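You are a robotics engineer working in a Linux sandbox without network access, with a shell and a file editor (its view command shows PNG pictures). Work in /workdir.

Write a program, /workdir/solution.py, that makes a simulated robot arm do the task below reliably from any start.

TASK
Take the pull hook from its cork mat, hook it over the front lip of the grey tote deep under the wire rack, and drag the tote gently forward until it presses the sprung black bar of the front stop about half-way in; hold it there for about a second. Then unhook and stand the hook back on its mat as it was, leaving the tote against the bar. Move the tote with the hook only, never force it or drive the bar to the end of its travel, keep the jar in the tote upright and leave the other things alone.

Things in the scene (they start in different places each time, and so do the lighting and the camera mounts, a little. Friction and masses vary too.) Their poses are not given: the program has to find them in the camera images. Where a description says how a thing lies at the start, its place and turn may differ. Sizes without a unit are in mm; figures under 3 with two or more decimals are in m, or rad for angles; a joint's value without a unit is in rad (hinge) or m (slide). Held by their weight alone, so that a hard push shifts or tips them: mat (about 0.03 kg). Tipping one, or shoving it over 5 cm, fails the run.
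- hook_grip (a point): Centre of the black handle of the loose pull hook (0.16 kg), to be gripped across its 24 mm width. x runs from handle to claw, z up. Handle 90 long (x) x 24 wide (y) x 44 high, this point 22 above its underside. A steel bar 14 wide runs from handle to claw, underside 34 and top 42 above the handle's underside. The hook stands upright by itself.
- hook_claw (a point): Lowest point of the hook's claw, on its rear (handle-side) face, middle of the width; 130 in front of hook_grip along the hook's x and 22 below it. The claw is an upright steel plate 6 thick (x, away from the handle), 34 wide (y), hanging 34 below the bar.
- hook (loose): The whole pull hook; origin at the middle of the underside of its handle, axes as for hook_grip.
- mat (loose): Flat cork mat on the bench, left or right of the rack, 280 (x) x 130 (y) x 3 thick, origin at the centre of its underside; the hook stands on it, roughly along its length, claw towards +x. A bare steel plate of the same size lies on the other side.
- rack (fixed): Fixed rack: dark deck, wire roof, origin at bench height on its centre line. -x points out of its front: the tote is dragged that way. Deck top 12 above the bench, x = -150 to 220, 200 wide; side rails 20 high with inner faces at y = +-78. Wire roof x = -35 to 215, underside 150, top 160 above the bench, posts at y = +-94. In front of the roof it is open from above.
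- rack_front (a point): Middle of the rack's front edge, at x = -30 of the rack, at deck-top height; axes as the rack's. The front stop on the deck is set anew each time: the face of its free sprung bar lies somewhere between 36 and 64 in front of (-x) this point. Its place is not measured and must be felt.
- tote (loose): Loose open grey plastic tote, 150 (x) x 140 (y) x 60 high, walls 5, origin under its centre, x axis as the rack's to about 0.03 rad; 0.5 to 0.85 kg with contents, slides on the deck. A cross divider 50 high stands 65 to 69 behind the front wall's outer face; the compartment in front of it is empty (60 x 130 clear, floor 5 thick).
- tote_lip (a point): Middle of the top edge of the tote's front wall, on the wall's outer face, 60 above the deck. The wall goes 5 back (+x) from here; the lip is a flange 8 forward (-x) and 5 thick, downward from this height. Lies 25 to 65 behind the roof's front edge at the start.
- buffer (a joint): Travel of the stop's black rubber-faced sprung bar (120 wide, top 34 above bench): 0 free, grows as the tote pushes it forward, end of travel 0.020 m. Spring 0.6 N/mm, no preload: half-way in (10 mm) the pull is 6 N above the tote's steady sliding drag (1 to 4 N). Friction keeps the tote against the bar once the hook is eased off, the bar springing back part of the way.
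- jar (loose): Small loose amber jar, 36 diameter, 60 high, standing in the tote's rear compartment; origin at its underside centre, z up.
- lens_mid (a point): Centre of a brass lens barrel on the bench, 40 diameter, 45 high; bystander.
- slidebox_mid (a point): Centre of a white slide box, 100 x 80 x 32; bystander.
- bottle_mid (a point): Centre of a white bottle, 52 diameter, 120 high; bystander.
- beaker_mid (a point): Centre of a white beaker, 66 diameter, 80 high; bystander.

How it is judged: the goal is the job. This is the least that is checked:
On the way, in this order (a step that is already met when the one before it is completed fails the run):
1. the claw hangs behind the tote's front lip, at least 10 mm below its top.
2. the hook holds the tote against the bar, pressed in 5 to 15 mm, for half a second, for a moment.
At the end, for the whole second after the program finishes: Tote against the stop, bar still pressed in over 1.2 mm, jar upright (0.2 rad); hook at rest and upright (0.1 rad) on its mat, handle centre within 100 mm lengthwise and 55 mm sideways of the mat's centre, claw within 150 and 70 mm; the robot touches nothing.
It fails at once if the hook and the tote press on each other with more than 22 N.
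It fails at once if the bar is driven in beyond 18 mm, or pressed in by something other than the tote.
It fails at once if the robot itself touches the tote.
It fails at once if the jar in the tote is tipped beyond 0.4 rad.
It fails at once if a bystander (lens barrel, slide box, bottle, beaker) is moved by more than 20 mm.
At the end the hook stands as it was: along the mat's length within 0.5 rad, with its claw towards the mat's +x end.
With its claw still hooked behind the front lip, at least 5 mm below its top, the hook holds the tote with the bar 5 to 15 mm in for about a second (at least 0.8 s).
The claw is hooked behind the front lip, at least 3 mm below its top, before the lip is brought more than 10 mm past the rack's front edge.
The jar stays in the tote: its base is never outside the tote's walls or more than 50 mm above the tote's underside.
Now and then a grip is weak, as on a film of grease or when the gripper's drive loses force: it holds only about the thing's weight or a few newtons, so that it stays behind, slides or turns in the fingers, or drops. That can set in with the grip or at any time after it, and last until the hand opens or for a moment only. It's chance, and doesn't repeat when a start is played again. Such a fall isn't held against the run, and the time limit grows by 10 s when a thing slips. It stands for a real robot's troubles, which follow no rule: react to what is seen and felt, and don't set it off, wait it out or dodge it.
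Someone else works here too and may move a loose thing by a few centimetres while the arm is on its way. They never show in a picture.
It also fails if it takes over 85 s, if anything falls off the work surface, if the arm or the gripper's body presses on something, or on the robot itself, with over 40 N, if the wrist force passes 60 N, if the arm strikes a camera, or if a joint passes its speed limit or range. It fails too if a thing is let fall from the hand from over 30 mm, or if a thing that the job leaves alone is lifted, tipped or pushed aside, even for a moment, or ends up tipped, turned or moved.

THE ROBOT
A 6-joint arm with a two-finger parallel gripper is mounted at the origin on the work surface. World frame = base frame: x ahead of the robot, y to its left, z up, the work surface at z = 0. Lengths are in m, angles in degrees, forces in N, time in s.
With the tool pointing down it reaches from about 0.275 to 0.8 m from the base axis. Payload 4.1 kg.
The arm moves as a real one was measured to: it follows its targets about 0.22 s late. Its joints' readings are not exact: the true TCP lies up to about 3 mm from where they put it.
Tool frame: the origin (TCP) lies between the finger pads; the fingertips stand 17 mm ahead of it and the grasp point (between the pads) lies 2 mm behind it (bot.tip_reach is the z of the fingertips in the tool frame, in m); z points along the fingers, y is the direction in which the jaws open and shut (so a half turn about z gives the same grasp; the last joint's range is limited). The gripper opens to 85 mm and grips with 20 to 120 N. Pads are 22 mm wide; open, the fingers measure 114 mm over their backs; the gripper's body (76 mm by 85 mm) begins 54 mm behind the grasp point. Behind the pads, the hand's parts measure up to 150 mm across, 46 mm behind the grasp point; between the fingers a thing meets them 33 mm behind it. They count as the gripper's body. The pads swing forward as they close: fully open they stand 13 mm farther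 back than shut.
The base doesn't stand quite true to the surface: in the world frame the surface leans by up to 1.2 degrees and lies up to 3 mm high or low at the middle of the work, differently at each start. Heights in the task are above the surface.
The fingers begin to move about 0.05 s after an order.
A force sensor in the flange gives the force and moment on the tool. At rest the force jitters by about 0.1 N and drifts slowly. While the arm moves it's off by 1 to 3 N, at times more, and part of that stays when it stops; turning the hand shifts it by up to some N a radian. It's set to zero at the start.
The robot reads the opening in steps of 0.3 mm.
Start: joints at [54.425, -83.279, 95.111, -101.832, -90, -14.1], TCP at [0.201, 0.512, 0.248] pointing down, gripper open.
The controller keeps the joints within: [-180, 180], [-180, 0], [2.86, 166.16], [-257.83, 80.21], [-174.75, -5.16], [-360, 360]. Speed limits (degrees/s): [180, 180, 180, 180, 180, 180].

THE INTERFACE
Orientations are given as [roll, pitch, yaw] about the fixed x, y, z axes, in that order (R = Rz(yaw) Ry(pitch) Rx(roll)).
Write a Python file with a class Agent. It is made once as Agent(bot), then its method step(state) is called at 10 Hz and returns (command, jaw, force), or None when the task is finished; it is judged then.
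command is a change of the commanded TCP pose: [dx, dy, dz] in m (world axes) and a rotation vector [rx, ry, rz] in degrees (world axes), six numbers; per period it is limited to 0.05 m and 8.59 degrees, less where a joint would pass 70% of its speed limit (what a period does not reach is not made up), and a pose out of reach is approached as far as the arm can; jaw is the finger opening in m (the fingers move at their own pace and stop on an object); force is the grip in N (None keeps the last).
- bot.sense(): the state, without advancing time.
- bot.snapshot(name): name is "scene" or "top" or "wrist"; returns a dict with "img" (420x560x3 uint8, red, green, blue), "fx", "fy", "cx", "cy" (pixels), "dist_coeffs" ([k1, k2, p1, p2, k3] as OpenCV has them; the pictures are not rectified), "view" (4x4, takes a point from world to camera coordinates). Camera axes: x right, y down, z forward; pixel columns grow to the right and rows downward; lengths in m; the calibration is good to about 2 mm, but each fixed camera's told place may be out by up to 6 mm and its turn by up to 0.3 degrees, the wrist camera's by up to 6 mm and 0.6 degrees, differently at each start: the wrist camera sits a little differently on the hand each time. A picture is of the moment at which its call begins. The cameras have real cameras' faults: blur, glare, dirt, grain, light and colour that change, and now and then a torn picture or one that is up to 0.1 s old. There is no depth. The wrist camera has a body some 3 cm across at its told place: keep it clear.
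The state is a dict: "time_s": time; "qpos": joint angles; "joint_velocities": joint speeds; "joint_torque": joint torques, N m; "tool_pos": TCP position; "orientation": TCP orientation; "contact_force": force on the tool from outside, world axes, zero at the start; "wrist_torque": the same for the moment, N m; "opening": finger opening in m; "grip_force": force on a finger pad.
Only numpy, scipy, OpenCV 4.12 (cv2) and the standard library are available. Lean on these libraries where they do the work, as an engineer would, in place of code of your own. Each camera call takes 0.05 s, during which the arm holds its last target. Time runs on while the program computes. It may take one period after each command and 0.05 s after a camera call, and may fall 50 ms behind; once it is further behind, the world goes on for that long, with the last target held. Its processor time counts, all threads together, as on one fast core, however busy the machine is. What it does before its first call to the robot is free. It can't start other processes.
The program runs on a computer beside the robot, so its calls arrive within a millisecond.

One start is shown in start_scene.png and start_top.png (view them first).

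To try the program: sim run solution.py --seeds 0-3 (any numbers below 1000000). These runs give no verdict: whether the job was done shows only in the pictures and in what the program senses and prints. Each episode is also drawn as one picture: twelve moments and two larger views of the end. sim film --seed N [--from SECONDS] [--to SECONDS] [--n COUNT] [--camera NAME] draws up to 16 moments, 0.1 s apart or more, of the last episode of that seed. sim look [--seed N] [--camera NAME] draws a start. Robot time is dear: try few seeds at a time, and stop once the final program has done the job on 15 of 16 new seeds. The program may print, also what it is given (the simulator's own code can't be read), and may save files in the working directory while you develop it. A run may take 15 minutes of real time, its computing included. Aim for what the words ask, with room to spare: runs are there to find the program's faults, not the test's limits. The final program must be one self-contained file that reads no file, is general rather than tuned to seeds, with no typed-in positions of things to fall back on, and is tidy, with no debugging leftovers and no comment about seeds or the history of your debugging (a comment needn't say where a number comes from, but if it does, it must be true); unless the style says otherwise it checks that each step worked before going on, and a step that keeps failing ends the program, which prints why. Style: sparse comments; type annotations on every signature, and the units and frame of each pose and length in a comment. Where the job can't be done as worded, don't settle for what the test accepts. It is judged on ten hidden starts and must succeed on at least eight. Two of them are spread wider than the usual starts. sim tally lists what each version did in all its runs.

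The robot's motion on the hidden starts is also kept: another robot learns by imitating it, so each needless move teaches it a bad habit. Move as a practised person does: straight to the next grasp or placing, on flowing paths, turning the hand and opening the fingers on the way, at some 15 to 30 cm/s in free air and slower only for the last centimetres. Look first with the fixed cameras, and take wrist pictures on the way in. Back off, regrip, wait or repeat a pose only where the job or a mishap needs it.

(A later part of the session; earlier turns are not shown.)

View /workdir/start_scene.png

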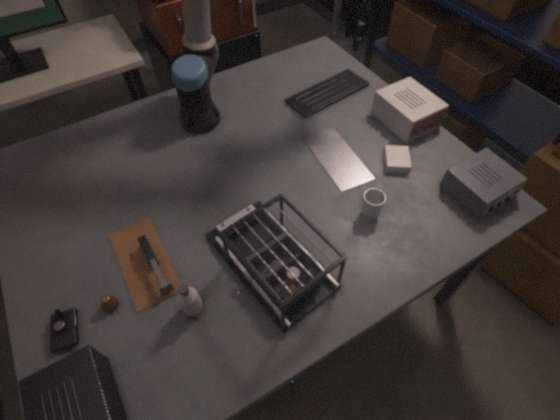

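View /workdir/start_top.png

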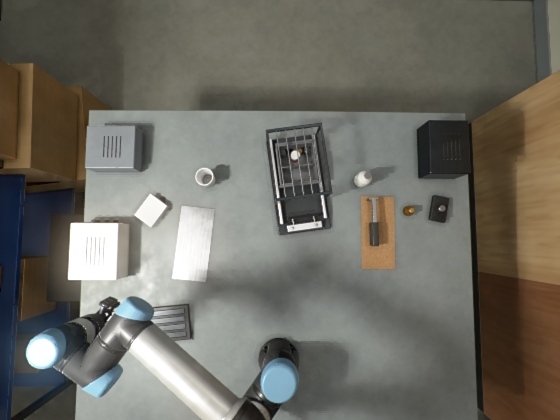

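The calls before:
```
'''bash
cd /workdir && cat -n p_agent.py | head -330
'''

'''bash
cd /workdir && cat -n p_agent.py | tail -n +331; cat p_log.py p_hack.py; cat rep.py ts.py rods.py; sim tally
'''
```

```text
     1	
     2	
     3	# ---------------------------------------------------------------- motion
     4	
     5	XY, Z, TURN = np.array([1, 1, 0, 0, 0, 0]), np.array([0, 0, 1, 0, 0, 0]), np.array([0, 0, 0, 1, 1, 1])
     6	ALL = XY + Z + TURN
     7	
     8	
     9	def coordinates(tool: Array) -> Array:
    10	    """x, y, z (m), yaw, pitch, roll (rad) of a tool pose; the yaw keeps the last joint in range."""
    11	    q = unpose(tool @ FLIP)
    12	    q[3] = (q[3] + np.pi / 2) % (2 * np.pi) - np.pi / 2
    13	    return q
    14	
    15	
    16	class Motion:
    17	    """The commanded tool coordinates (world frame), as a sum of smooth, overlapping strokes."""
    18	
    19	    def __init__(self, q: Array) -> None:
    20	        self.q, self.goal, self.rate = q.copy(), q.copy(), np.zeros(6)
    21	        self.clock = 0.0
    22	        self.strokes: list[tuple[Array, float, float]] = []
    23	
    24	    def add(self, change: Array, duration: float, delay: float = 0.0) -> None:
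    25	        self.strokes.append((change, self.clock + delay, duration))
    26	        self.goal = self.goal + change
    27	
    28	    def to(self, q: Array, duration: float, delay: float = 0.0, axes: Array = ALL) -> None:
    29	        self.add((q - self.goal) * axes, duration, delay)
    30	
    31	    def halt(self) -> None:
    32	        self.strokes, self.goal = [], self.q.copy()
    33	        self.add(0.08 * self.rate, 0.2)
    34	
    35	    def left(self) -> float:
    36	        return max([start + duration - self.clock for _, start, duration in self.strokes], default=0.0)
    37	
    38	    def time_to(self, q: Array) -> float:
    39	        """Duration (s) of a free stroke to q within the speeds of the tool and the last joint."""
    40	        turn = q[3] - self.goal[3]
    41	        swing = np.arctan2(q[1], q[0]) - np.arctan2(self.goal[1], self.goal[0])
    42	        cruise = max(np.linalg.norm(q[:3] - self.goal[:3]) / 0.30, abs(turn) / 1.35, abs(turn - swing) / 1.85)
    43	        return cruise + 0.8
    44	
    45	    def advance(self) -> None:
    46	        self.clock += PERIOD
    47	        self.strokes = [s for s in self.strokes if s[1] + s[2] > self.clock + 1e-6]
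    48	        q = self.goal - sum(change * (1 - self.progress(self.clock - start, duration))
    49	                            for change, start, duration in self.strokes)
    50	        self.q, self.rate = q, (q - self.q) / PERIOD
    51	
    52	    @staticmethod
    53	    def progress(t: float, duration: float) -> float:
    54	        """Share of a stroke done after t: cosine ramps of the speed, level in between."""
    55	        if t > duration / 2:
    56	            return 1 - Motion.progress(duration - t, duration)
    57	        t, ramp = max(t, 0.0), min(0.8, duration / 2)
    58	        done = (t - ramp / np.pi * np.sin(np.pi * t / ramp)) / 2 if t < ramp else t - ramp / 2
    59	        return done / (duration - ramp)
    60	
    61	
    62	def feel_bar(travel: Array, pull: Array, expected: float) -> float:
    63	    """Where the pull (N) starts to rise from the steady drag; travel, expected and result in m along the drag."""
    64	    knees = expected + span(-0.008, 0.008, 0.0002)
    65	    # Friction at the claw loads or unloads the tote, which changes the apparent spring rate.
    66	    rates = SPRING * np.array([0.75, 0.9, 1.05, 1.2])
    67	    drag = pull - rates[:, None, None] * np.maximum(travel - knees[:, None], 0)
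    68	    misfit = (drag.var(2) * len(pull)).min(0) / 0.7 ** 2
    69	    return float(knees[(misfit + ((knees - expected) / 0.003) ** 2).argmin()])
    70	
    71	
    72	# ---------------------------------------------------------------- the job
    73	
    74	class Failure(Exception):
    75	    """The job cannot go on."""
    76	
    77	
    78	class Mishap(Exception):
    79	    """A step went wrong and is to be tried again."""
    80	
    81	
    82	class Slip(Mishap):
    83	    """The hook moved in the fingers or left them."""
    84	
    85	
    86	class Agent:
    87	    def __init__(self, bot: Any) -> None:
    88	        self.bot = bot
    89	        self.state: dict = {}
    90	        self.jaw = JAW_OPEN  # m
    91	        self.correction = np.eye(4)  # from the wrist camera's told frame to its true one
    92	        self.mat, self.rack = np.eye(4), np.eye(4)  # poses
    93	        self.rack_from_top = np.eye(4)  # pose, as the top camera has it
    94	        self.rack_with_stop = RACK
    95	        self.hook = np.eye(4)  # pose, where it was last seen or held
    96	        self.home = np.eye(4)  # pose in the mat frame at which the hook is put back
    97	        self.grip: Optional[Array] = None  # hook pose in the tool frame while it is held
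    98	        self.lip = self.bar = 0.0  # m, rack x of the tote's front face and of the free bar's face
    99	        self.moments: list[Array] = []  # N m, world axes, one per period
   100	        self.pressed = False
   101	        self.job = self.run()
   102	
   103	    def step(self, state: dict) -> Optional[tuple[Array, float, float]]:
   104	        if not self.state:
   105	            self.motion = Motion(coordinates(tool_pose(state)))
   106	        self.state = state
   107	        self.moments.append(np.array(state["wrist_torque"]))
   108	        try:
   109	            next(self.job)
   110	        except StopIteration:
   111	            return None
   112	        except Failure as why:
   113	            print(f"Stopped: {why}")
   114	            return None
   115	        before = pose(*self.motion.q)
   116	        self.motion.advance()
   117	        after = pose(*self.motion.q)
   118	        turn = Rotation.from_matrix(after[:3, :3] @ before[:3, :3].T).as_rotvec(degrees=True)
   119	        return np.r_[after[:3, 3] - before[:3, 3], turn], self.jaw, GRIP_FORCE
   120	
   121	    def run(self) -> Steps:
   122	        self.measure_rack(self.look_around())
   123	        self.head_for_hook()
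   124	        mishap: Optional[Mishap] = None
   125	        for _ in range(6):
   126	            try:
   127	                if mishap:
   128	                    yield from self.recover(mishap)
   129	                    if self.pressed and self.grip is None and self.hook_is_home():
   130	                        return
   131	                if self.grip is None:
   132	                    yield from self.pick(lost=mishap is not None)
   133	                if not self.pressed:
   134	                    yield from self.hook_on()
   135	                    yield from self.press()
   136	                yield from self.put_back()
   137	                return
   138	            except Mishap as what:
   139	                print(f"{self.state['time_s']:.1f} s: {what}")
   140	                self.motion.halt()
   141	                mishap = what
   142	        raise Failure(f"too many mishaps; the last: {mishap}")
   143	
   144	    # ------------------------------------------------------------ sensing
   145	
   146	    @property
   147	    def tool(self) -> Array:
   148	        return tool_pose(self.state)
   149	
   150	    def claw(self) -> Array:
   151	        """The foot of the claw (m, rack frame)."""
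   152	        return apply(inv(self.rack) @ self.hook, CLAW)
   153	
   154	    def over_tote(self) -> bool:
   155	        x, y, _ = self.claw()
   156	        return self.lip < x < self.lip + 0.065 and abs(y) < 0.05
   157	
   158	    def hooked(self) -> bool:
   159	        return self.over_tote() and self.claw()[2] < LIP_TOP - 0.004
   160	
   161	    def follow_hand(self) -> None:
   162	        """Move the held hook along with the hand, and the tote along with the claw."""
   163	        hooked = self.hooked()
   164	        self.hook = self.tool @ self.grip
   165	        if hooked:
   166	            self.lip = min(self.lip, self.claw()[0] - WALL)
   167	
   168	    def hook_is_home(self) -> bool:
   169	        x, y, _, yaw, _, _ = unpose(inv(self.mat @ self.home) @ self.hook)
   170	        return abs(x) < 0.025 and abs(y) < 0.015 and abs(yaw) < 0.15
   171	
   172	    def wrist_picture(self) -> Picture:
   173	        self.state = self.bot.sense()
   174	        pic = Picture(self.bot.snapshot("wrist"), self.correction)
   175	        pic.cover(hand_boxes(self.state["opening"]), self.tool)
   176	        return pic
   177	
   178	    def look_around(self) -> Picture:
   179	        """Calibrate the wrist camera on the open fingers; find the mat and the hook in a top picture."""
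   180	        for _ in range(3):
   181	            pic = Picture(self.bot.snapshot("wrist"))
   182	            pic.blind[345:] = 1
   183	            offsets = span(-0.008, 0.008, 0.001)
   184	            start = search(PADS, pic, self.tool, grid(offsets, offsets, offsets[::2]))
   185	            pads, share = fit(PADS, pic, self.tool, (0.004, 0.004, 0.004, 1e-4, 1e-4, 0.005), start, (3, 2))
   186	            self.note("cal", inv(self.tool) @ pads, share)
   187	            if share > 0.5:
   188	                self.correction = pic.view @ pads @ inv(pic.view @ self.tool)
   189	                break
   190	        for _ in range(5):
   191	            top = Picture(self.bot.snapshot("top"))
   192	            self.mat, self.hook, share = survey(top)
   193	            self.note("survey", self.mat, self.hook, share)
   194	            if share > 0.45:
   195	                self.home = home_on_mat(inv(self.mat) @ self.hook)
   196	                return top
   197	        raise Failure("the top camera does not show the hook on its mat")
   198	
   199	    def measure_rack(self, top: Picture) -> None:
   200	        for _ in range(5):
   201	            self.rack, share = find_rack(top)
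   202	            mount, strength = find_bands(top, self.rack, MOUNT_BANDS, MOUNT_RANGE)
   203	            self.note("rack", self.rack, share, mount, strength)
   204	            self.lip, _ = find_bands(top, self.rack, TOTE_BANDS, LIP_RANGE)
   205	            if share > 0.6 and strength > 1.0:
   206	                self.bar = mount + MOUNT_TO_BAR
   207	                self.rack_from_top = self.rack
   208	                stop = (1000 * mount - 12, 1000 * mount + 12, -65, 65, 12, 34)  # mm, rack frame
   209	                self.rack_with_stop = Shape(RACK_FRAME, [*RAILS, stop], 0.007)
   210	                return
   211	            top = Picture(self.bot.snapshot("top"))
   212	        raise Failure("the top camera does not show the rack")
   213	
   214	    def see_tote(self) -> bool:
   215	        """Update the lip's place from the top camera; a change takes two pictures that agree."""
   216	        found = [self.lip]
   217	        for _ in range(4):
   218	            top = Picture(self.bot.snapshot("top"))
   219	            lip, strength = find_bands(top, self.rack_from_top, TOTE_BANDS, LIP_RANGE)
   220	            self.note("lip", lip, strength)
   221	            if strength > 1.2 and min(abs(lip - other) for other in found) < 0.006:
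   222	                self.lip = lip
   223	                return True
   224	            found.append(lip)
   225	        return False
   226	
   227	    def follow_mat(self, pic: Picture, error: float) -> bool:
   228	        """Take up a move of the mat that is larger than the camera's error (m)."""
   229	        mat, share = find_mat(pic, self.mat)
   230	        self.note("mat", mat, share)
   231	        if share < 0.7:  # its ends are out of sight, so only the sides count
   232	            mat = mat @ pose((inv(mat) @ self.mat)[0, 3])
   233	        x, y, _, yaw, _, _ = unpose(inv(self.mat) @ mat)
   234	        moved = share > 0.4 and np.hypot(x, y) + 0.1 * abs(yaw) > error
   235	        if moved:
   236	            self.mat = self.mat @ pose(x, y, 0, yaw)
   237	        return moved
   238	
   239	    def see_slip(self) -> tuple[Picture, Optional[Array]]:
   240	        """A wrist picture with the hook marked blind, and the hook's pose in the tool frame if it has slipped."""
   241	        pic = self.wrist_picture()
   242	        self.follow_hand()
   243	        hand = pic.blind.copy()
   244	        pic.cover(ROOF, self.rack)
   245	        slipped = find_slip(pic, self.hook)
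   246	        self.note("held", None if slipped is None else inv(self.hook) @ slipped)
   247	        pic.blind = hand
   248	        pic.cover(HOOK.boxes, self.hook)
   249	        return pic, None if slipped is None else inv(self.tool) @ slipped
   250	
   251	    def check_grip(self) -> Picture:
   252	        """Raise Slip if two wrist pictures agree that the hook has moved in the fingers."""
   253	        for _ in range(2):
   254	            pic, slipped = self.see_slip()
   255	            if slipped is None:
   256	                return pic
   257	        self.hook, self.grip = self.tool @ slipped, slipped
   258	        raise Slip("the hook slipped in the fingers")
   259	
   260	    def resting(self, hook: Array) -> Array:
   261	        """The pose in which the upright hook lies on what is below it: mat, bench, rack or tote."""
   262	        x, y, _ = apply(inv(self.mat) @ hook, BALANCE)
   263	        if np.hypot(x / 0.2, y / 0.11) < 1:
   264	            floor, blocks = self.mat, boxes_from_mm([(-140, 140, -65, 65, 0, 3)])
   265	        else:
   266	            lip, bar = 1000 * self.lip, 1000 * self.bar
   267	            floor, blocks = self.rack, np.concatenate([RACK.boxes[[0, -2, -1]], boxes_from_mm([
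   268	                (bar - 56, bar, -65, 65, 0, 35), (lip - 8, lip, -70, 70, 0, 72)])])
   269	        return floor @ settle(inv(floor) @ hook, blocks)
   270	
   271	    def see_hook(self, lost: bool = False) -> bool:
   272	        """Update the hook's pose, and the mat's, from a wrist picture; a lost hook is sought more widely."""
   273	        pic = self.wrist_picture()
   274	        if np.linalg.norm((self.hook - self.mat)[:2, 3]) < 0.2:
   275	            mat, share = find_mat(pic, self.mat)
   276	            self.note("mat", mat, share)
   277	            if share > 0.7:
   278	                self.mat = mat
   279	        pic.cover(ROOF, self.rack)
   280	        near = self.resting(self.hook)
   281	        on_mat = np.linalg.norm((near - self.mat)[:2, 3]) < 0.16
   282	        found = [find_hook(pic, near, (-0.12, 0.21), (-0.1, 0.1), span(-0.42, 0.42, 0.06))] if on_mat else []
   283	        if not found or found[0][1] < 0.75:
   284	            found.append(fit_hook(pic, near, 1.5))
   285	        if lost:
   286	            found.append(fit_hook(pic, self.resting(fit_hook(pic, near, 2.5)[0]), 2.0))
   287	        ranked = [(hook_score(pic, T, share, 0.3), T) for T, share in found]
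   288	        if lost and max(score for score, _ in ranked) < 0.25:
   289	            ranked += [(hook_score(pic, T, share, 0.68), T) for T, share in self.fallen_hooks(pic, near)]
   290	        score, hook = max(ranked, key=lambda entry: entry[0])
   291	        self.note("look", hook, score)
   292	        if score > 0:
   293	            self.hook = hook
   294	        return score > 0
   295	
   296	    def fallen_hooks(self, pic: Picture, near: Array) -> Iterator[tuple[Array, float]]:
   297	        """Poses and fits of all that looks like the hook, resting level or leaning, around the pose near."""
   298	        eye = pic.eye(np.eye(4))
   299	        for neck in neck_candidates(pic, pose(*near[:3, 3], unpose(near)[3])):
   300	            tried: list[float] = []
   301	            for pitch in (0.0, -0.5):
   302	                T = neck @ pose(pitch=pitch) @ pose(*-NECK)
   303	                for _ in range(2):  # settle it, then slide it back onto its line of sight
   304	                    T = self.resting(T)
   305	                    here, ray = apply(T, NECK), neck[:3, 3] - eye
   306	                    T[:3, 3] += eye + ray * (here[2] - eye[2]) / ray[2] - here
   307	                if all(abs(unpose(T)[4] - other) > 0.05 for other in tried):
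   308	                    tried.append(unpose(T)[4])
   309	                    yield fit_hook(pic, self.resting(fit_hook(pic, T, 2.0)[0]), 2.0)
   310	
   311	    # ------------------------------------------------------------ moving
   312	
   313	    def wait(self, duration: float, touchy: bool = False) -> Steps:
   314	        """Let the strokes run, watching for a dropped hook and, if touchy, for a knock."""
   315	        for _ in range(round(duration / PERIOD)):
   316	            yield
   317	            if self.grip is None:
   318	                continue
   319	            if self.state["opening"] < 0.019:
   320	                self.grip = None
   321	                raise Slip("the hook left the fingers")
   322	            self.follow_hand()
   323	            if touchy and np.linalg.norm(self.moments[-1] - self.moments[-4]) > 0.45:
   324	                raise Mishap("the hook knocked against something")
   325	
   326	    def travel(self, duration: float) -> Steps:
   327	        """Wait, with a look at the grip every half second."""
   328	        while duration > 0.55:
   329	            yield from self.wait(0.5)
   330	            self.check_grip()
```

```text
   331	            duration -= 0.5
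   332	        yield from self.wait(duration)
   333	
   334	    def holding(self, hook: Array) -> Array:
   335	        """Tool coordinates that put the held hook at a pose, as far as the hand may lean."""
   336	        q = coordinates(hook @ inv(self.grip))
   337	        q[4] = np.clip(q[4], -LEAN - 0.06, LEAN)
   338	        return q
   339	
   340	    def at_rack(self, x: float, z: float) -> Array:
   341	        """Tool coordinates for the claw's foot at x, z (m, rack frame) on the rack's centre line."""
   342	        return self.holding(self.rack @ pose(x - CLAW[0], 0, z))
   343	
   344	    def lift(self) -> None:
   345	        """Start raising the hook to carrying height."""
   346	        x, y, _, yaw, _, _ = unpose(inv(self.rack) @ self.hook)
   347	        q = self.holding(self.rack @ pose(x, y, CARRY_Z, yaw))
   348	        droop = CARRY_Z - apply(inv(self.rack) @ pose(*q) @ FLIP @ self.grip, CLAW)[2]
   349	        q[2] += max(droop, 0.0)
   350	        self.motion.to(q, 0.5 + 4.5 * abs(q[2] - self.motion.goal[2]), axes=Z + (0, 0, 0, 0, 1, 1))
   351	
   352	    def carry(self, q: Array, delay: float) -> float:
   353	        """Start across to q, drawing back from the rack early; returns the time (s) until there."""
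   354	        m = self.motion
   355	        duration = m.time_to(q)
   356	        forward = np.r_[self.rack[:2, 0], 0, 0, 0, 0]
   357	        advance = forward @ (q - m.goal)
   358	        if advance < 0:
   359	            m.add(advance * forward, min(duration, max(0.6 * duration, 0.8 - advance / 0.25)), delay)
   360	        m.to(q, duration, delay, XY + TURN)
   361	        return delay + duration
   362	
   363	    def grasp_coordinates(self) -> Array:
   364	        q = coordinates(self.hook @ GRASP)
   365	        q[4] = max(q[4], -LEAN - 0.03)
   366	        x, y, _ = apply(inv(self.rack), q[:3])
   367	        if abs(y) < 0.1 and x > DEEPEST:
   368	            q[:3] -= (x - DEEPEST) * self.hook[:3, 0]
   369	        return q
   370	
   371	    def head_for_hook(self) -> None:
   372	        m, q = self.motion, self.grasp_coordinates()
   373	        duration = max(m.time_to(q), 1.6)
   374	        m.to(q, duration, axes=XY + TURN)
   375	        m.to(q + HOVER * Z, 1.6, duration - 1.1, Z)
   376	
   377	    # ------------------------------------------------------------ steps
   378	
   379	    def pick(self, lost: bool) -> Steps:
   380	        m = self.motion
   381	        yield from self.wait(m.left() - 0.9)
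   382	        heights = [self.hook[2, 3]] * (2 if lost else 0)
   383	        for _ in range(10):
   384	            if self.see_hook():
   385	                heights.append(self.hook[2, 3])
   386	                self.hook[2, 3] = np.median(heights[-3:])
   387	                q = self.grasp_coordinates()
   388	                change = q + HOVER * Z - m.goal
   389	                on_course = np.linalg.norm(change[:2]) < 0.007 and abs(change[3]) < 0.06
   390	                m.add(change, 0.5 if on_course else m.time_to(q + HOVER * Z))
   391	                if len(heights) >= 3 and on_course and m.left() < 0.65:
   392	                    break
   393	            yield from self.wait(0.3)
   394	        else:
   395	            raise Mishap("the wrist camera does not show the hook")
   396	        m.to(q, 0.9)
   397	        yield from self.wait(0.2)
   398	        expected = self.hook
   399	        if self.see_hook() and np.linalg.norm((self.hook - expected)[:2, 3]) > 0.012:
   400	            raise Mishap("the hook was moved")
   401	        self.hook = expected
   402	        yield from self.wait(m.left())
   403	        if np.linalg.norm((coordinates(self.tool) - q)[[0, 1, 3]] * (1, 1, 0.1)) > 0.008:
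   404	            yield from self.wait(0.4)
   405	            self.motion = Motion(coordinates(self.tool))
   406	            raise Mishap("the arm did not reach the hook")
   407	        self.jaw = 0.0
   408	        for _ in range(15):
   409	            before = self.state["opening"]
   410	            yield
   411	            if self.state["opening"] < 0.06 and before - self.state["opening"] < 0.001:
   412	                break
   413	        if not 0.02 < self.state["opening"] < 0.028:
   414	            raise Slip("the fingers did not close on the handle")
   415	        # Closing centres the handle between the pads and leaves its height as it was.
   416	        x, _, z, _, pitch, _ = unpose(inv(self.tool @ inv(GRASP)) @ self.hook)
   417	        centred = self.tool @ inv(GRASP) @ pose(x, 0, z, 0, pitch)
   418	        for _ in range(3):
   419	            pic = self.wrist_picture()
   420	            start = search(HOOK, pic, centred, grid(span(-0.006, 0.006, 0.0005), span(-0.003, 0.003, 0.0005)))
   421	            self.hook, share = fit(HOOK, pic, centred, (0.004, 0.001, 0.0015, 0.003, 0.005, 0.01), start, (3, 2))
   422	            self.grip = inv(self.tool) @ self.hook
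   423	            self.note("grip", GRASP @ inv(self.tool) @ centred, GRASP @ self.grip, share)
   424	            if share > 0.45:
   425	                return
   426	        self.hook, self.grip = centred, inv(self.tool) @ centred
   427	        raise Slip("the hook does not sit in the fingers as it should")
   428	
   429	    def hook_on(self) -> Steps:
   430	        m = self.motion
   431	        if self.hooked():
   432	            m.to(self.at_rack(self.claw()[0] + 0.003, HOOKED_Z), 0.9)
   433	            yield from self.wait(m.left())
   434	            return
   435	        gate = self.at_rack(min(GATE_X, self.lip), CARRY_Z)
   436	        if gate[4] > (-0.17 if self.lip > -0.02 else 0.05):
   437	            raise Slip("the hook sits too steeply in the fingers to pass under the roof")
   438	        self.lift()
   439	        duration = self.carry(gate, 0.3)
   440	        m.to(gate, duration)
   441	        yield from self.travel(duration - 0.6)
   442	        if not self.see_tote():
   443	            raise Mishap("the top camera does not show the tote")
   444	        yield from self.wait(0.1)
   445	        depth = self.lip + WALL + np.interp(self.lip, (0.01, 0.03), (0.02, 0.014))  # m, rack x
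   446	        m.to(self.at_rack(depth, ENTRY_Z), 1.4)
   447	        yield from self.wait(0.4)
   448	        racks, bars = [], [self.bar]
   449	        for look in range(9):
   450	            pic = self.check_grip()
   451	            x, y = (0.012, 0.012) if len(racks) > 1 else (0.016, 0.024)  # m, how far to search
   452	            nudges = grid(span(-x, x, 0.002), span(-y, y, 0.002), [-0.005, 0, 0.005], yaw=[-0.015, 0, 0.015])
   453	            rack, share = fit(self.rack_with_stop, pic, self.rack, (0.02, 0.02, 0.005, 0.006, 0.004, 0.02),
   454	                              search(self.rack_with_stop, pic, self.rack, nudges))
   455	            self.note("rackw", rack, share)
   456	            if share > 0.45:
   457	                racks.append(unpose(rack))
   458	                mount, strength = find_bands(pic, rack, MOUNT_BANDS, MOUNT_RANGE)
   459	                self.note("mount", mount, strength)
   460	                if strength > 1.5:
   461	                    bars.append(mount + MOUNT_TO_BAR)
   462	                    self.bar = float(np.median(bars))
   463	                self.rack = pose(*np.median(racks, 0))
   464	                m.to(self.at_rack(depth, ENTRY_Z), 0.5)
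   465	            if look >= 3 and len(racks) >= 2:
   466	                break
   467	            yield from self.wait(0.2 if look else 0.3, touchy=look > 0)
   468	        else:
   469	            raise Mishap("the wrist camera does not show the rack")
   470	        m.to(self.at_rack(depth, HOOKED_Z), 0.8)
   471	        yield from self.wait(0.7, touchy=True)
   472	
   473	    def press(self) -> Steps:
   474	        """Drag the tote until the bar is felt, press it half-way in, hold it there and ease off."""
   475	        m = self.motion
   476	        back = -np.r_[self.rack[:3, 0], 0, 0, 0]
   477	        expected = knee = -(self.bar + WALL)  # m, of the claw along the rack's -x, as are caught and sent
   478	        caught = -(self.lip + WALL)
   479	        slack = np.mean([self.state["contact_force"], self.bot.sense()["contact_force"]], 0)
   480	        speed, felt = 0.0, []
   481	        for tick in itertools.count():
   482	            if tick % 3 == 2:
   483	                self.check_grip()
   484	            pull = (slack - self.state["contact_force"]) @ back[:3]
   485	            if pull > 15:
   486	                m.halt()
   487	                m.add(-0.012 * back, 0.5)
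   488	                yield from self.wait(0.5)
   489	                raise Mishap("the tote resists too much")
   490	            if -self.claw()[0] > max(expected - 0.025, caught + 0.005):
   491	                felt.append((-self.claw()[0], pull))
   492	                knee = feel_bar(*np.transpose(felt), expected)
   493	            sent = -apply(inv(self.rack) @ pose(*m.goal) @ FLIP @ self.grip, CLAW)[0]
   494	            rest = knee + PRESS - sent
   495	            if rest < 0.0003:
   496	                break
   497	            speed = min(speed + 0.015, np.interp(rest, (0, 0.004, 0.018, 0.04), (0.006, 0.015, 0.02, 0.06)))
   498	            m.add(back * min(speed * PERIOD, rest), PERIOD)
   499	            yield from self.wait(PERIOD)
   500	        for _ in range(3):
   501	            yield from self.wait(0.3)
   502	            self.check_grip()
   503	        pull = (slack - self.state["contact_force"]) @ back[:3]
   504	        self.note("felt", np.array(felt), expected, knee, pull)
   505	        if pull < 3.5:
   506	            raise Mishap("the bar was not felt")
   507	        m.add(-0.010 * back, 1.4)
   508	        m.add(-0.008 * back, 0.6, 1.1)
   509	        yield from self.travel(m.left() - 0.3)
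   510	
   511	    def put_back(self) -> Steps:
   512	        m = self.motion
   513	        self.lift()
   514	        yield from self.wait(0.2)
   515	        self.follow_mat(Picture(self.bot.snapshot("top")), 0.02)
   516	        delay = 0.3
   517	        if self.over_tote() and self.claw()[0] > GATE_X + 0.03:
   518	            m.to(self.at_rack(GATE_X, CARRY_Z), 1.0, delay, XY)
   519	            delay += 0.6
   520	        q = self.holding(self.mat @ self.home)
   521	        duration = self.carry(q, delay)
   522	        m.to(q + 0.009 * Z, 1.2, duration - 0.4, Z)
   523	        yield from self.travel(0.9)
   524	        self.pressed = True
   525	        yield from self.travel(duration - 1.5)
   526	        if self.see_tote() and self.lip > self.bar + 0.004:
   527	            self.pressed = False
   528	            raise Mishap("the tote did not stay against the bar")
   529	        for _ in range(2):
   530	            yield from self.wait(0.3)
   531	            if self.follow_mat(self.check_grip(), 0.01):
   532	                m.to(self.holding(self.mat @ self.home), 0.8, axes=XY + TURN)
   533	        yield from self.wait(0.4)
   534	        self.check_grip()
   535	        yield from self.wait(m.left() - 0.2)
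   536	        yield from self.set_down(self.mat @ self.home, 0.0006)
   537	        m.add(0.07 * Z, 0.8)
   538	        yield from self.wait(0.9)
   539	        if not (any(self.see_hook() for _ in range(3)) and self.hook_is_home()):
   540	            raise Mishap("the hook is not standing where it was put")
   541	
   542	    def set_down(self, rest: Array, gap: float) -> Steps:
   543	        """Creep down to gap (m) above the hook pose rest, or until the hook touches, and let go."""
   544	        m = self.motion
   545	        start = self.state["contact_force"][2]
   546	        drop = max(m.goal[2] - self.holding(rest)[2] - gap, 0.0)
   547	        count = int(drop / 0.0011) + 1
   548	        for k in range(count + round(LAG / PERIOD)):
   549	            if k < count:
   550	                m.add(-drop / count * Z, PERIOD)
   551	            yield from self.wait(PERIOD)
   552	            if self.state["contact_force"][2] - start > 10:
   553	                m.halt()
   554	                m.to(coordinates(self.tool) + 0.001 * Z, PERIOD, axes=Z)
   555	                break
   556	        self.hook, self.grip, self.jaw = rest, None, JAW_OPEN
   557	        yield from self.wait(0.2)
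   558	
   559	    def recover(self, mishap: Mishap) -> Steps:
   560	        """End with the hook either held well and clear of the rack, or standing free below the hand."""
   561	        m = self.motion
   562	        if self.grip is not None and not isinstance(mishap, Slip):
   563	            m.to(coordinates(self.tool), 0.2)
   564	            self.lift()
   565	            x, y, _ = self.claw()
   566	            if x > GATE_X and abs(y) < 0.08:
   567	                m.to(self.at_rack(GATE_X, CARRY_Z), 1.2, 0.6, XY)
   568	            yield from self.travel(m.left())
   569	            return
   570	        if self.grip is not None:
   571	            yield from self.lay_down()
   572	        elif self.jaw < JAW_OPEN:
   573	            self.jaw = JAW_OPEN
   574	            yield from self.wait(0.2)
   575	        rest = self.resting(self.hook)
   576	        fell, self.hook = (self.hook - rest)[2, 3] > 0.045, rest
   577	        for height in (0.19, 0.14, 0.23) if fell else (0.09, 0.14, 0.2):  # m, of the TCP above the grasp
   578	            q = self.grasp_coordinates() + height * Z
   579	            q[:2] -= 0.3 * (height - 0.09) * self.hook[:2, 0]
   580	            m.to(q, 0.9, axes=Z)
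   581	            m.to(q, m.time_to(q), 0.3)
   582	            yield from self.wait(m.left())
   583	            if self.see_hook(lost=True):
   584	                return
   585	        raise Failure("the hook is lost, or has fallen on its side")
   586	
   587	    def lay_down(self) -> Steps:
   588	        """Rest a hook that has slipped on the tote's lip or on the mat, and let go of it."""
   589	        m = self.motion
   590	        yield from self.wait(0.3)
   591	        x, y, _ = apply(inv(self.mat) @ self.hook, BALANCE)
   592	        in_place = self.over_tote() or (not self.pressed and abs(x) < 0.1 and abs(y) < 0.045)
   593	        if not in_place:
   594	            self.lift()
   595	            yield from self.wait(self.carry(self.holding(self.mat @ self.home), 0.3) - 0.4)
   596	        _, slipped = self.see_slip()
   597	        if slipped is not None:
   598	            self.hook, self.grip = self.tool @ slipped, slipped
   599	        rest = self.resting(self.hook) if in_place else self.mat @ self.home
   600	        q = self.holding(rest)
   601	        q[2] = min(q[2] + 0.018, m.goal[2])
   602	        m.to(q, 0.5 + 10 * abs(q[2] - m.goal[2]))
   603	        yield from self.wait(m.left() - 0.1)
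   604	        yield from self.set_down(rest, 0.003)


import pickle as _pk, time as _tm, copy as _cp
class _Bot:
    def __init__(s,b): s.b=b;s.n=0;s.f=None;s.buf=[];s.tip_reach=b.tip_reach
    def sense(s): return s.b.sense()
    def put(s,k,x):
        s.buf.append((k,x))
        if s.f:
            for r in s.buf:_pk.dump(r,s.f)
            s.buf=[];s.f.flush()
    def snapshot(s,n):
        st=s.b.sense();x=s.b.snapshot(n);s.n+=1
        if n=='top' and not s.f:
            fn='/workdir/data/r_%d_%d.pkl'%(int(_tm.time())%100000,int(x['view'][2,3]*1e5));s.f=open(fn,'wb');print(fn)
        s.put('shot',dict(x,name=n,st=st));return x
_A=Agent
class Agent(_A):
    def __init__(s,bot): super().__init__(_Bot(bot))
    def note(s,*a): s.bot.put('note',(s.state['time_s'],s.bot.n-1,a))
    def hack(s,r): return r
    def step(s,st):
        t=_tm.process_time();r=super().step(st)
        if r is not None: r=s.hack(r)
        s.bot.put('log',dict(st,q=s.motion.q.copy(),jaw=s.jaw,cpu=_tm.process_time()-t,grip=s.grip,C=s.correction,rack=s.rack,lip=s.lip,hook=s.hook))
        if r is None: print('END pressed-in mm %.1f'%(1000*(s.bar-s.lip)),'hook on mat',(unpose(inv(s.mat)@s.hook)[[0,1,3]]*(1000,1000,57.3)).round())
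        return r

_B=Agent
class Agent(_B):
    # emulated troubles, chosen by the start
    done=None
    def hack(s,r):
        c,j,f=r;t=s.state['time_s']
        mode=MODES[int(s.rack_from_top[0,3]*1e3)%1 if False else s.pick_mode()]
        if s.done is None and s.grip is not None:
            x,y,z=s.claw();dm=np.linalg.norm((s.hook-s.mat)[:2,3])
            go={'stay':True,'carry':dm>.13 and not s.pressed,'gate':abs(y)<.01 and x>-.05 and z>.08,'drag':s.hooked() and x<s.lip+.006 and x<-.015,
                'back':s.pressed and abs(y)>.1,'hold':s.hooked() and x<s.bar-.003,'over':s.over_tote() and z>.075}[mode]
            if go: s.done=t;print('hack',mode,round(t,1),s.claw().round(3))
        if s.done is not None and t-s.done<(0.9 if mode=='stay' else .25): j=.028
        return c,j,f
    def pick_mode(s):
        return min(MODES,key=lambda k:abs(k-s.rack_from_top[0,3]*1e3))
from dv import *
def F(a):
    if isinstance(a,np.ndarray) and a.shape==(4,4): return str(U(a))
    if isinstance(a,np.ndarray) and a.ndim==2: return '..'
    if isinstance(a,(tuple,list)): return '('+' '.join(map(F,a))+')'
    if isinstance(a,(float,np.floating)): return '%.4f'%a if abs(a)<.2 else '%.2f'%a
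    return str(a)
for f in sys.argv[1:]:
    log,notes,shots,C=load(f);print(f,'cpu',np.sort([l['cpu'] for l in log])[-5:].round(2))
    for t,k,a in notes:
      if a[1] is not None: print(' %.2f #%d'%(t,k),*map(F,a))
from dv import *;from p_vision import *
log,notes,shots,C=load(sys.argv[1]);a,b=map(float,sys.argv[2:4])
for l in log:
    if a<l['time_s']<b:
        r=l['rack'];print('%.2f'%l['time_s'],'tcp',(apply(inv(r),l['tool_pos'])*1000).round(1),l['orientation'][1:].round(1),'claw',(apply(inv(r)@l['hook'],CLAW)*1000).round(1),'F',(l['contact_force']@r[:3,:3]).round(1),(l['wrist_torque']@r[:3,:3]).round(2),round(l['opening']*1000,1),round(l['grip_force']),'lip %.0f cpu %.2f'%(l['lip']*1000,l['cpu']))
from dv import *;from p_vision import *
def ro(s,pic,T,z,x,y=(-.075,.075),res=.0004):
    xs=np.arange(x[1],x[0],-res);ys=np.arange(y[1],y[0],-res);Y,X=np.meshgrid(ys,xs)
    uv=pic.project(np.stack([X,Y,X*0+z],-1),T).astype('f4');im=s['img'].astype('f4');im=cv2.remap(im,uv,None,cv2.INTER_CUBIC);im=(255*(im.clip(0)/im.max())**.6).astype('u1')
    im[::25,::5]=(255,0,0);return im
rows=[];P=np.full((300,0,3),255,'u1')
for f in sys.argv[1:]:
    log,notes,shots,C=load(f)
    fe=[n for n in notes if n[2][0]=='felt']
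    if not fe:continue
    t,k,a=fe[-1];rack=log[-1]['rack'];mo=[n for n in notes if n[2][0]=='rack'][-1][2][3]
    k0=[n for n in notes if n[2][0]=='rackw'][0][1]+1
    row=[ro(shots[j],Picture(shots[j],C),rack,.03,(mo-.02,mo+.08)) for j in(k0,k,min(k+4,len(shots)-1))]
    L=[l for l in log if t-5<l['time_s']<t];x=np.array([-apply(inv(rack)@l['hook'],CLAW)[0] for l in L])
    F=np.array([l['contact_force']@rack[:3,:3] for l in L]);M=np.array([l['wrist_torque']@rack[:3,:3] for l in L])
    im=np.full((250,600,3),255,'u1');X=lambda v:int(400+(v-a[2])*12000)
    for v,sc,c in((F[:,0],14,(255,0,0)),(-M[:,1],80,(0,0,255)),(-F[:,2],14,(0,160,0))):
        b=np.median(v[(x>a[2]-.03)&(x<a[2]-.005)]) if ((x>a[2]-.03)&(x<a[2]-.005)).any() else v[0]
        for xi,vi in zip(x,v):cv2.circle(im,(X(xi),int(170-(vi-b)*sc)),2,c,-1)
    for d in np.arange(-.03,.0151,.005):im[::4,X(a[2]+d)]=150
    im[:,X(a[2])]=0;im[:,X(a[3])]=(255,0,255);cv2.putText(im,f[7:-4],(5,20),0,.6,(0,0,0))
    rows.append(np.hstack([r[:250] for r in row]+[im]))
save('pics/b.png',np.vstack(rows))
version 1, probe.py: 14 runs, on seeds 0-13; peak wrist force 0 N, highest fall 0 mm, largest shift of a thing to be left alone 0 mm
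version 2, explore.py: 3 runs, on seeds 0-2; peak wrist force 2 N, highest fall 0 mm, largest shift of a thing to be left alone 0 mm
version 3, cpu.py: 1 runs, on seeds 0; peak wrist force 0 N, highest fall 0 mm, largest shift of a thing to be left alone 0 mm
version 4, dev.py: 2 runs, on seeds 0-1; peak wrist force 67 N, highest fall 0 mm, largest shift of a thing to be left alone 0 mm
version 5, dev.py: 4 runs, on seeds 1-4; peak wrist force 16 N, highest fall 0 mm, largest shift of a thing to be left alone 0 mm
version 6, dev.py: 4 runs, on seeds 5-8; peak wrist force 62 N, highest fall 1 mm, largest shift of a thing to be left alone 0 mm
version 7, hack.py: 4 runs, on seeds 0-2,4; peak wrist force 27 N, highest fall 66 mm, largest shift of a thing to be left alone 0 mm
version 8, hack.py: 4 runs, on seeds 1-2,5,7; peak wrist force 64 N, highest fall 68 mm, largest shift of a thing to be left alone 0 mm
The program as it stands hasn't run.
```

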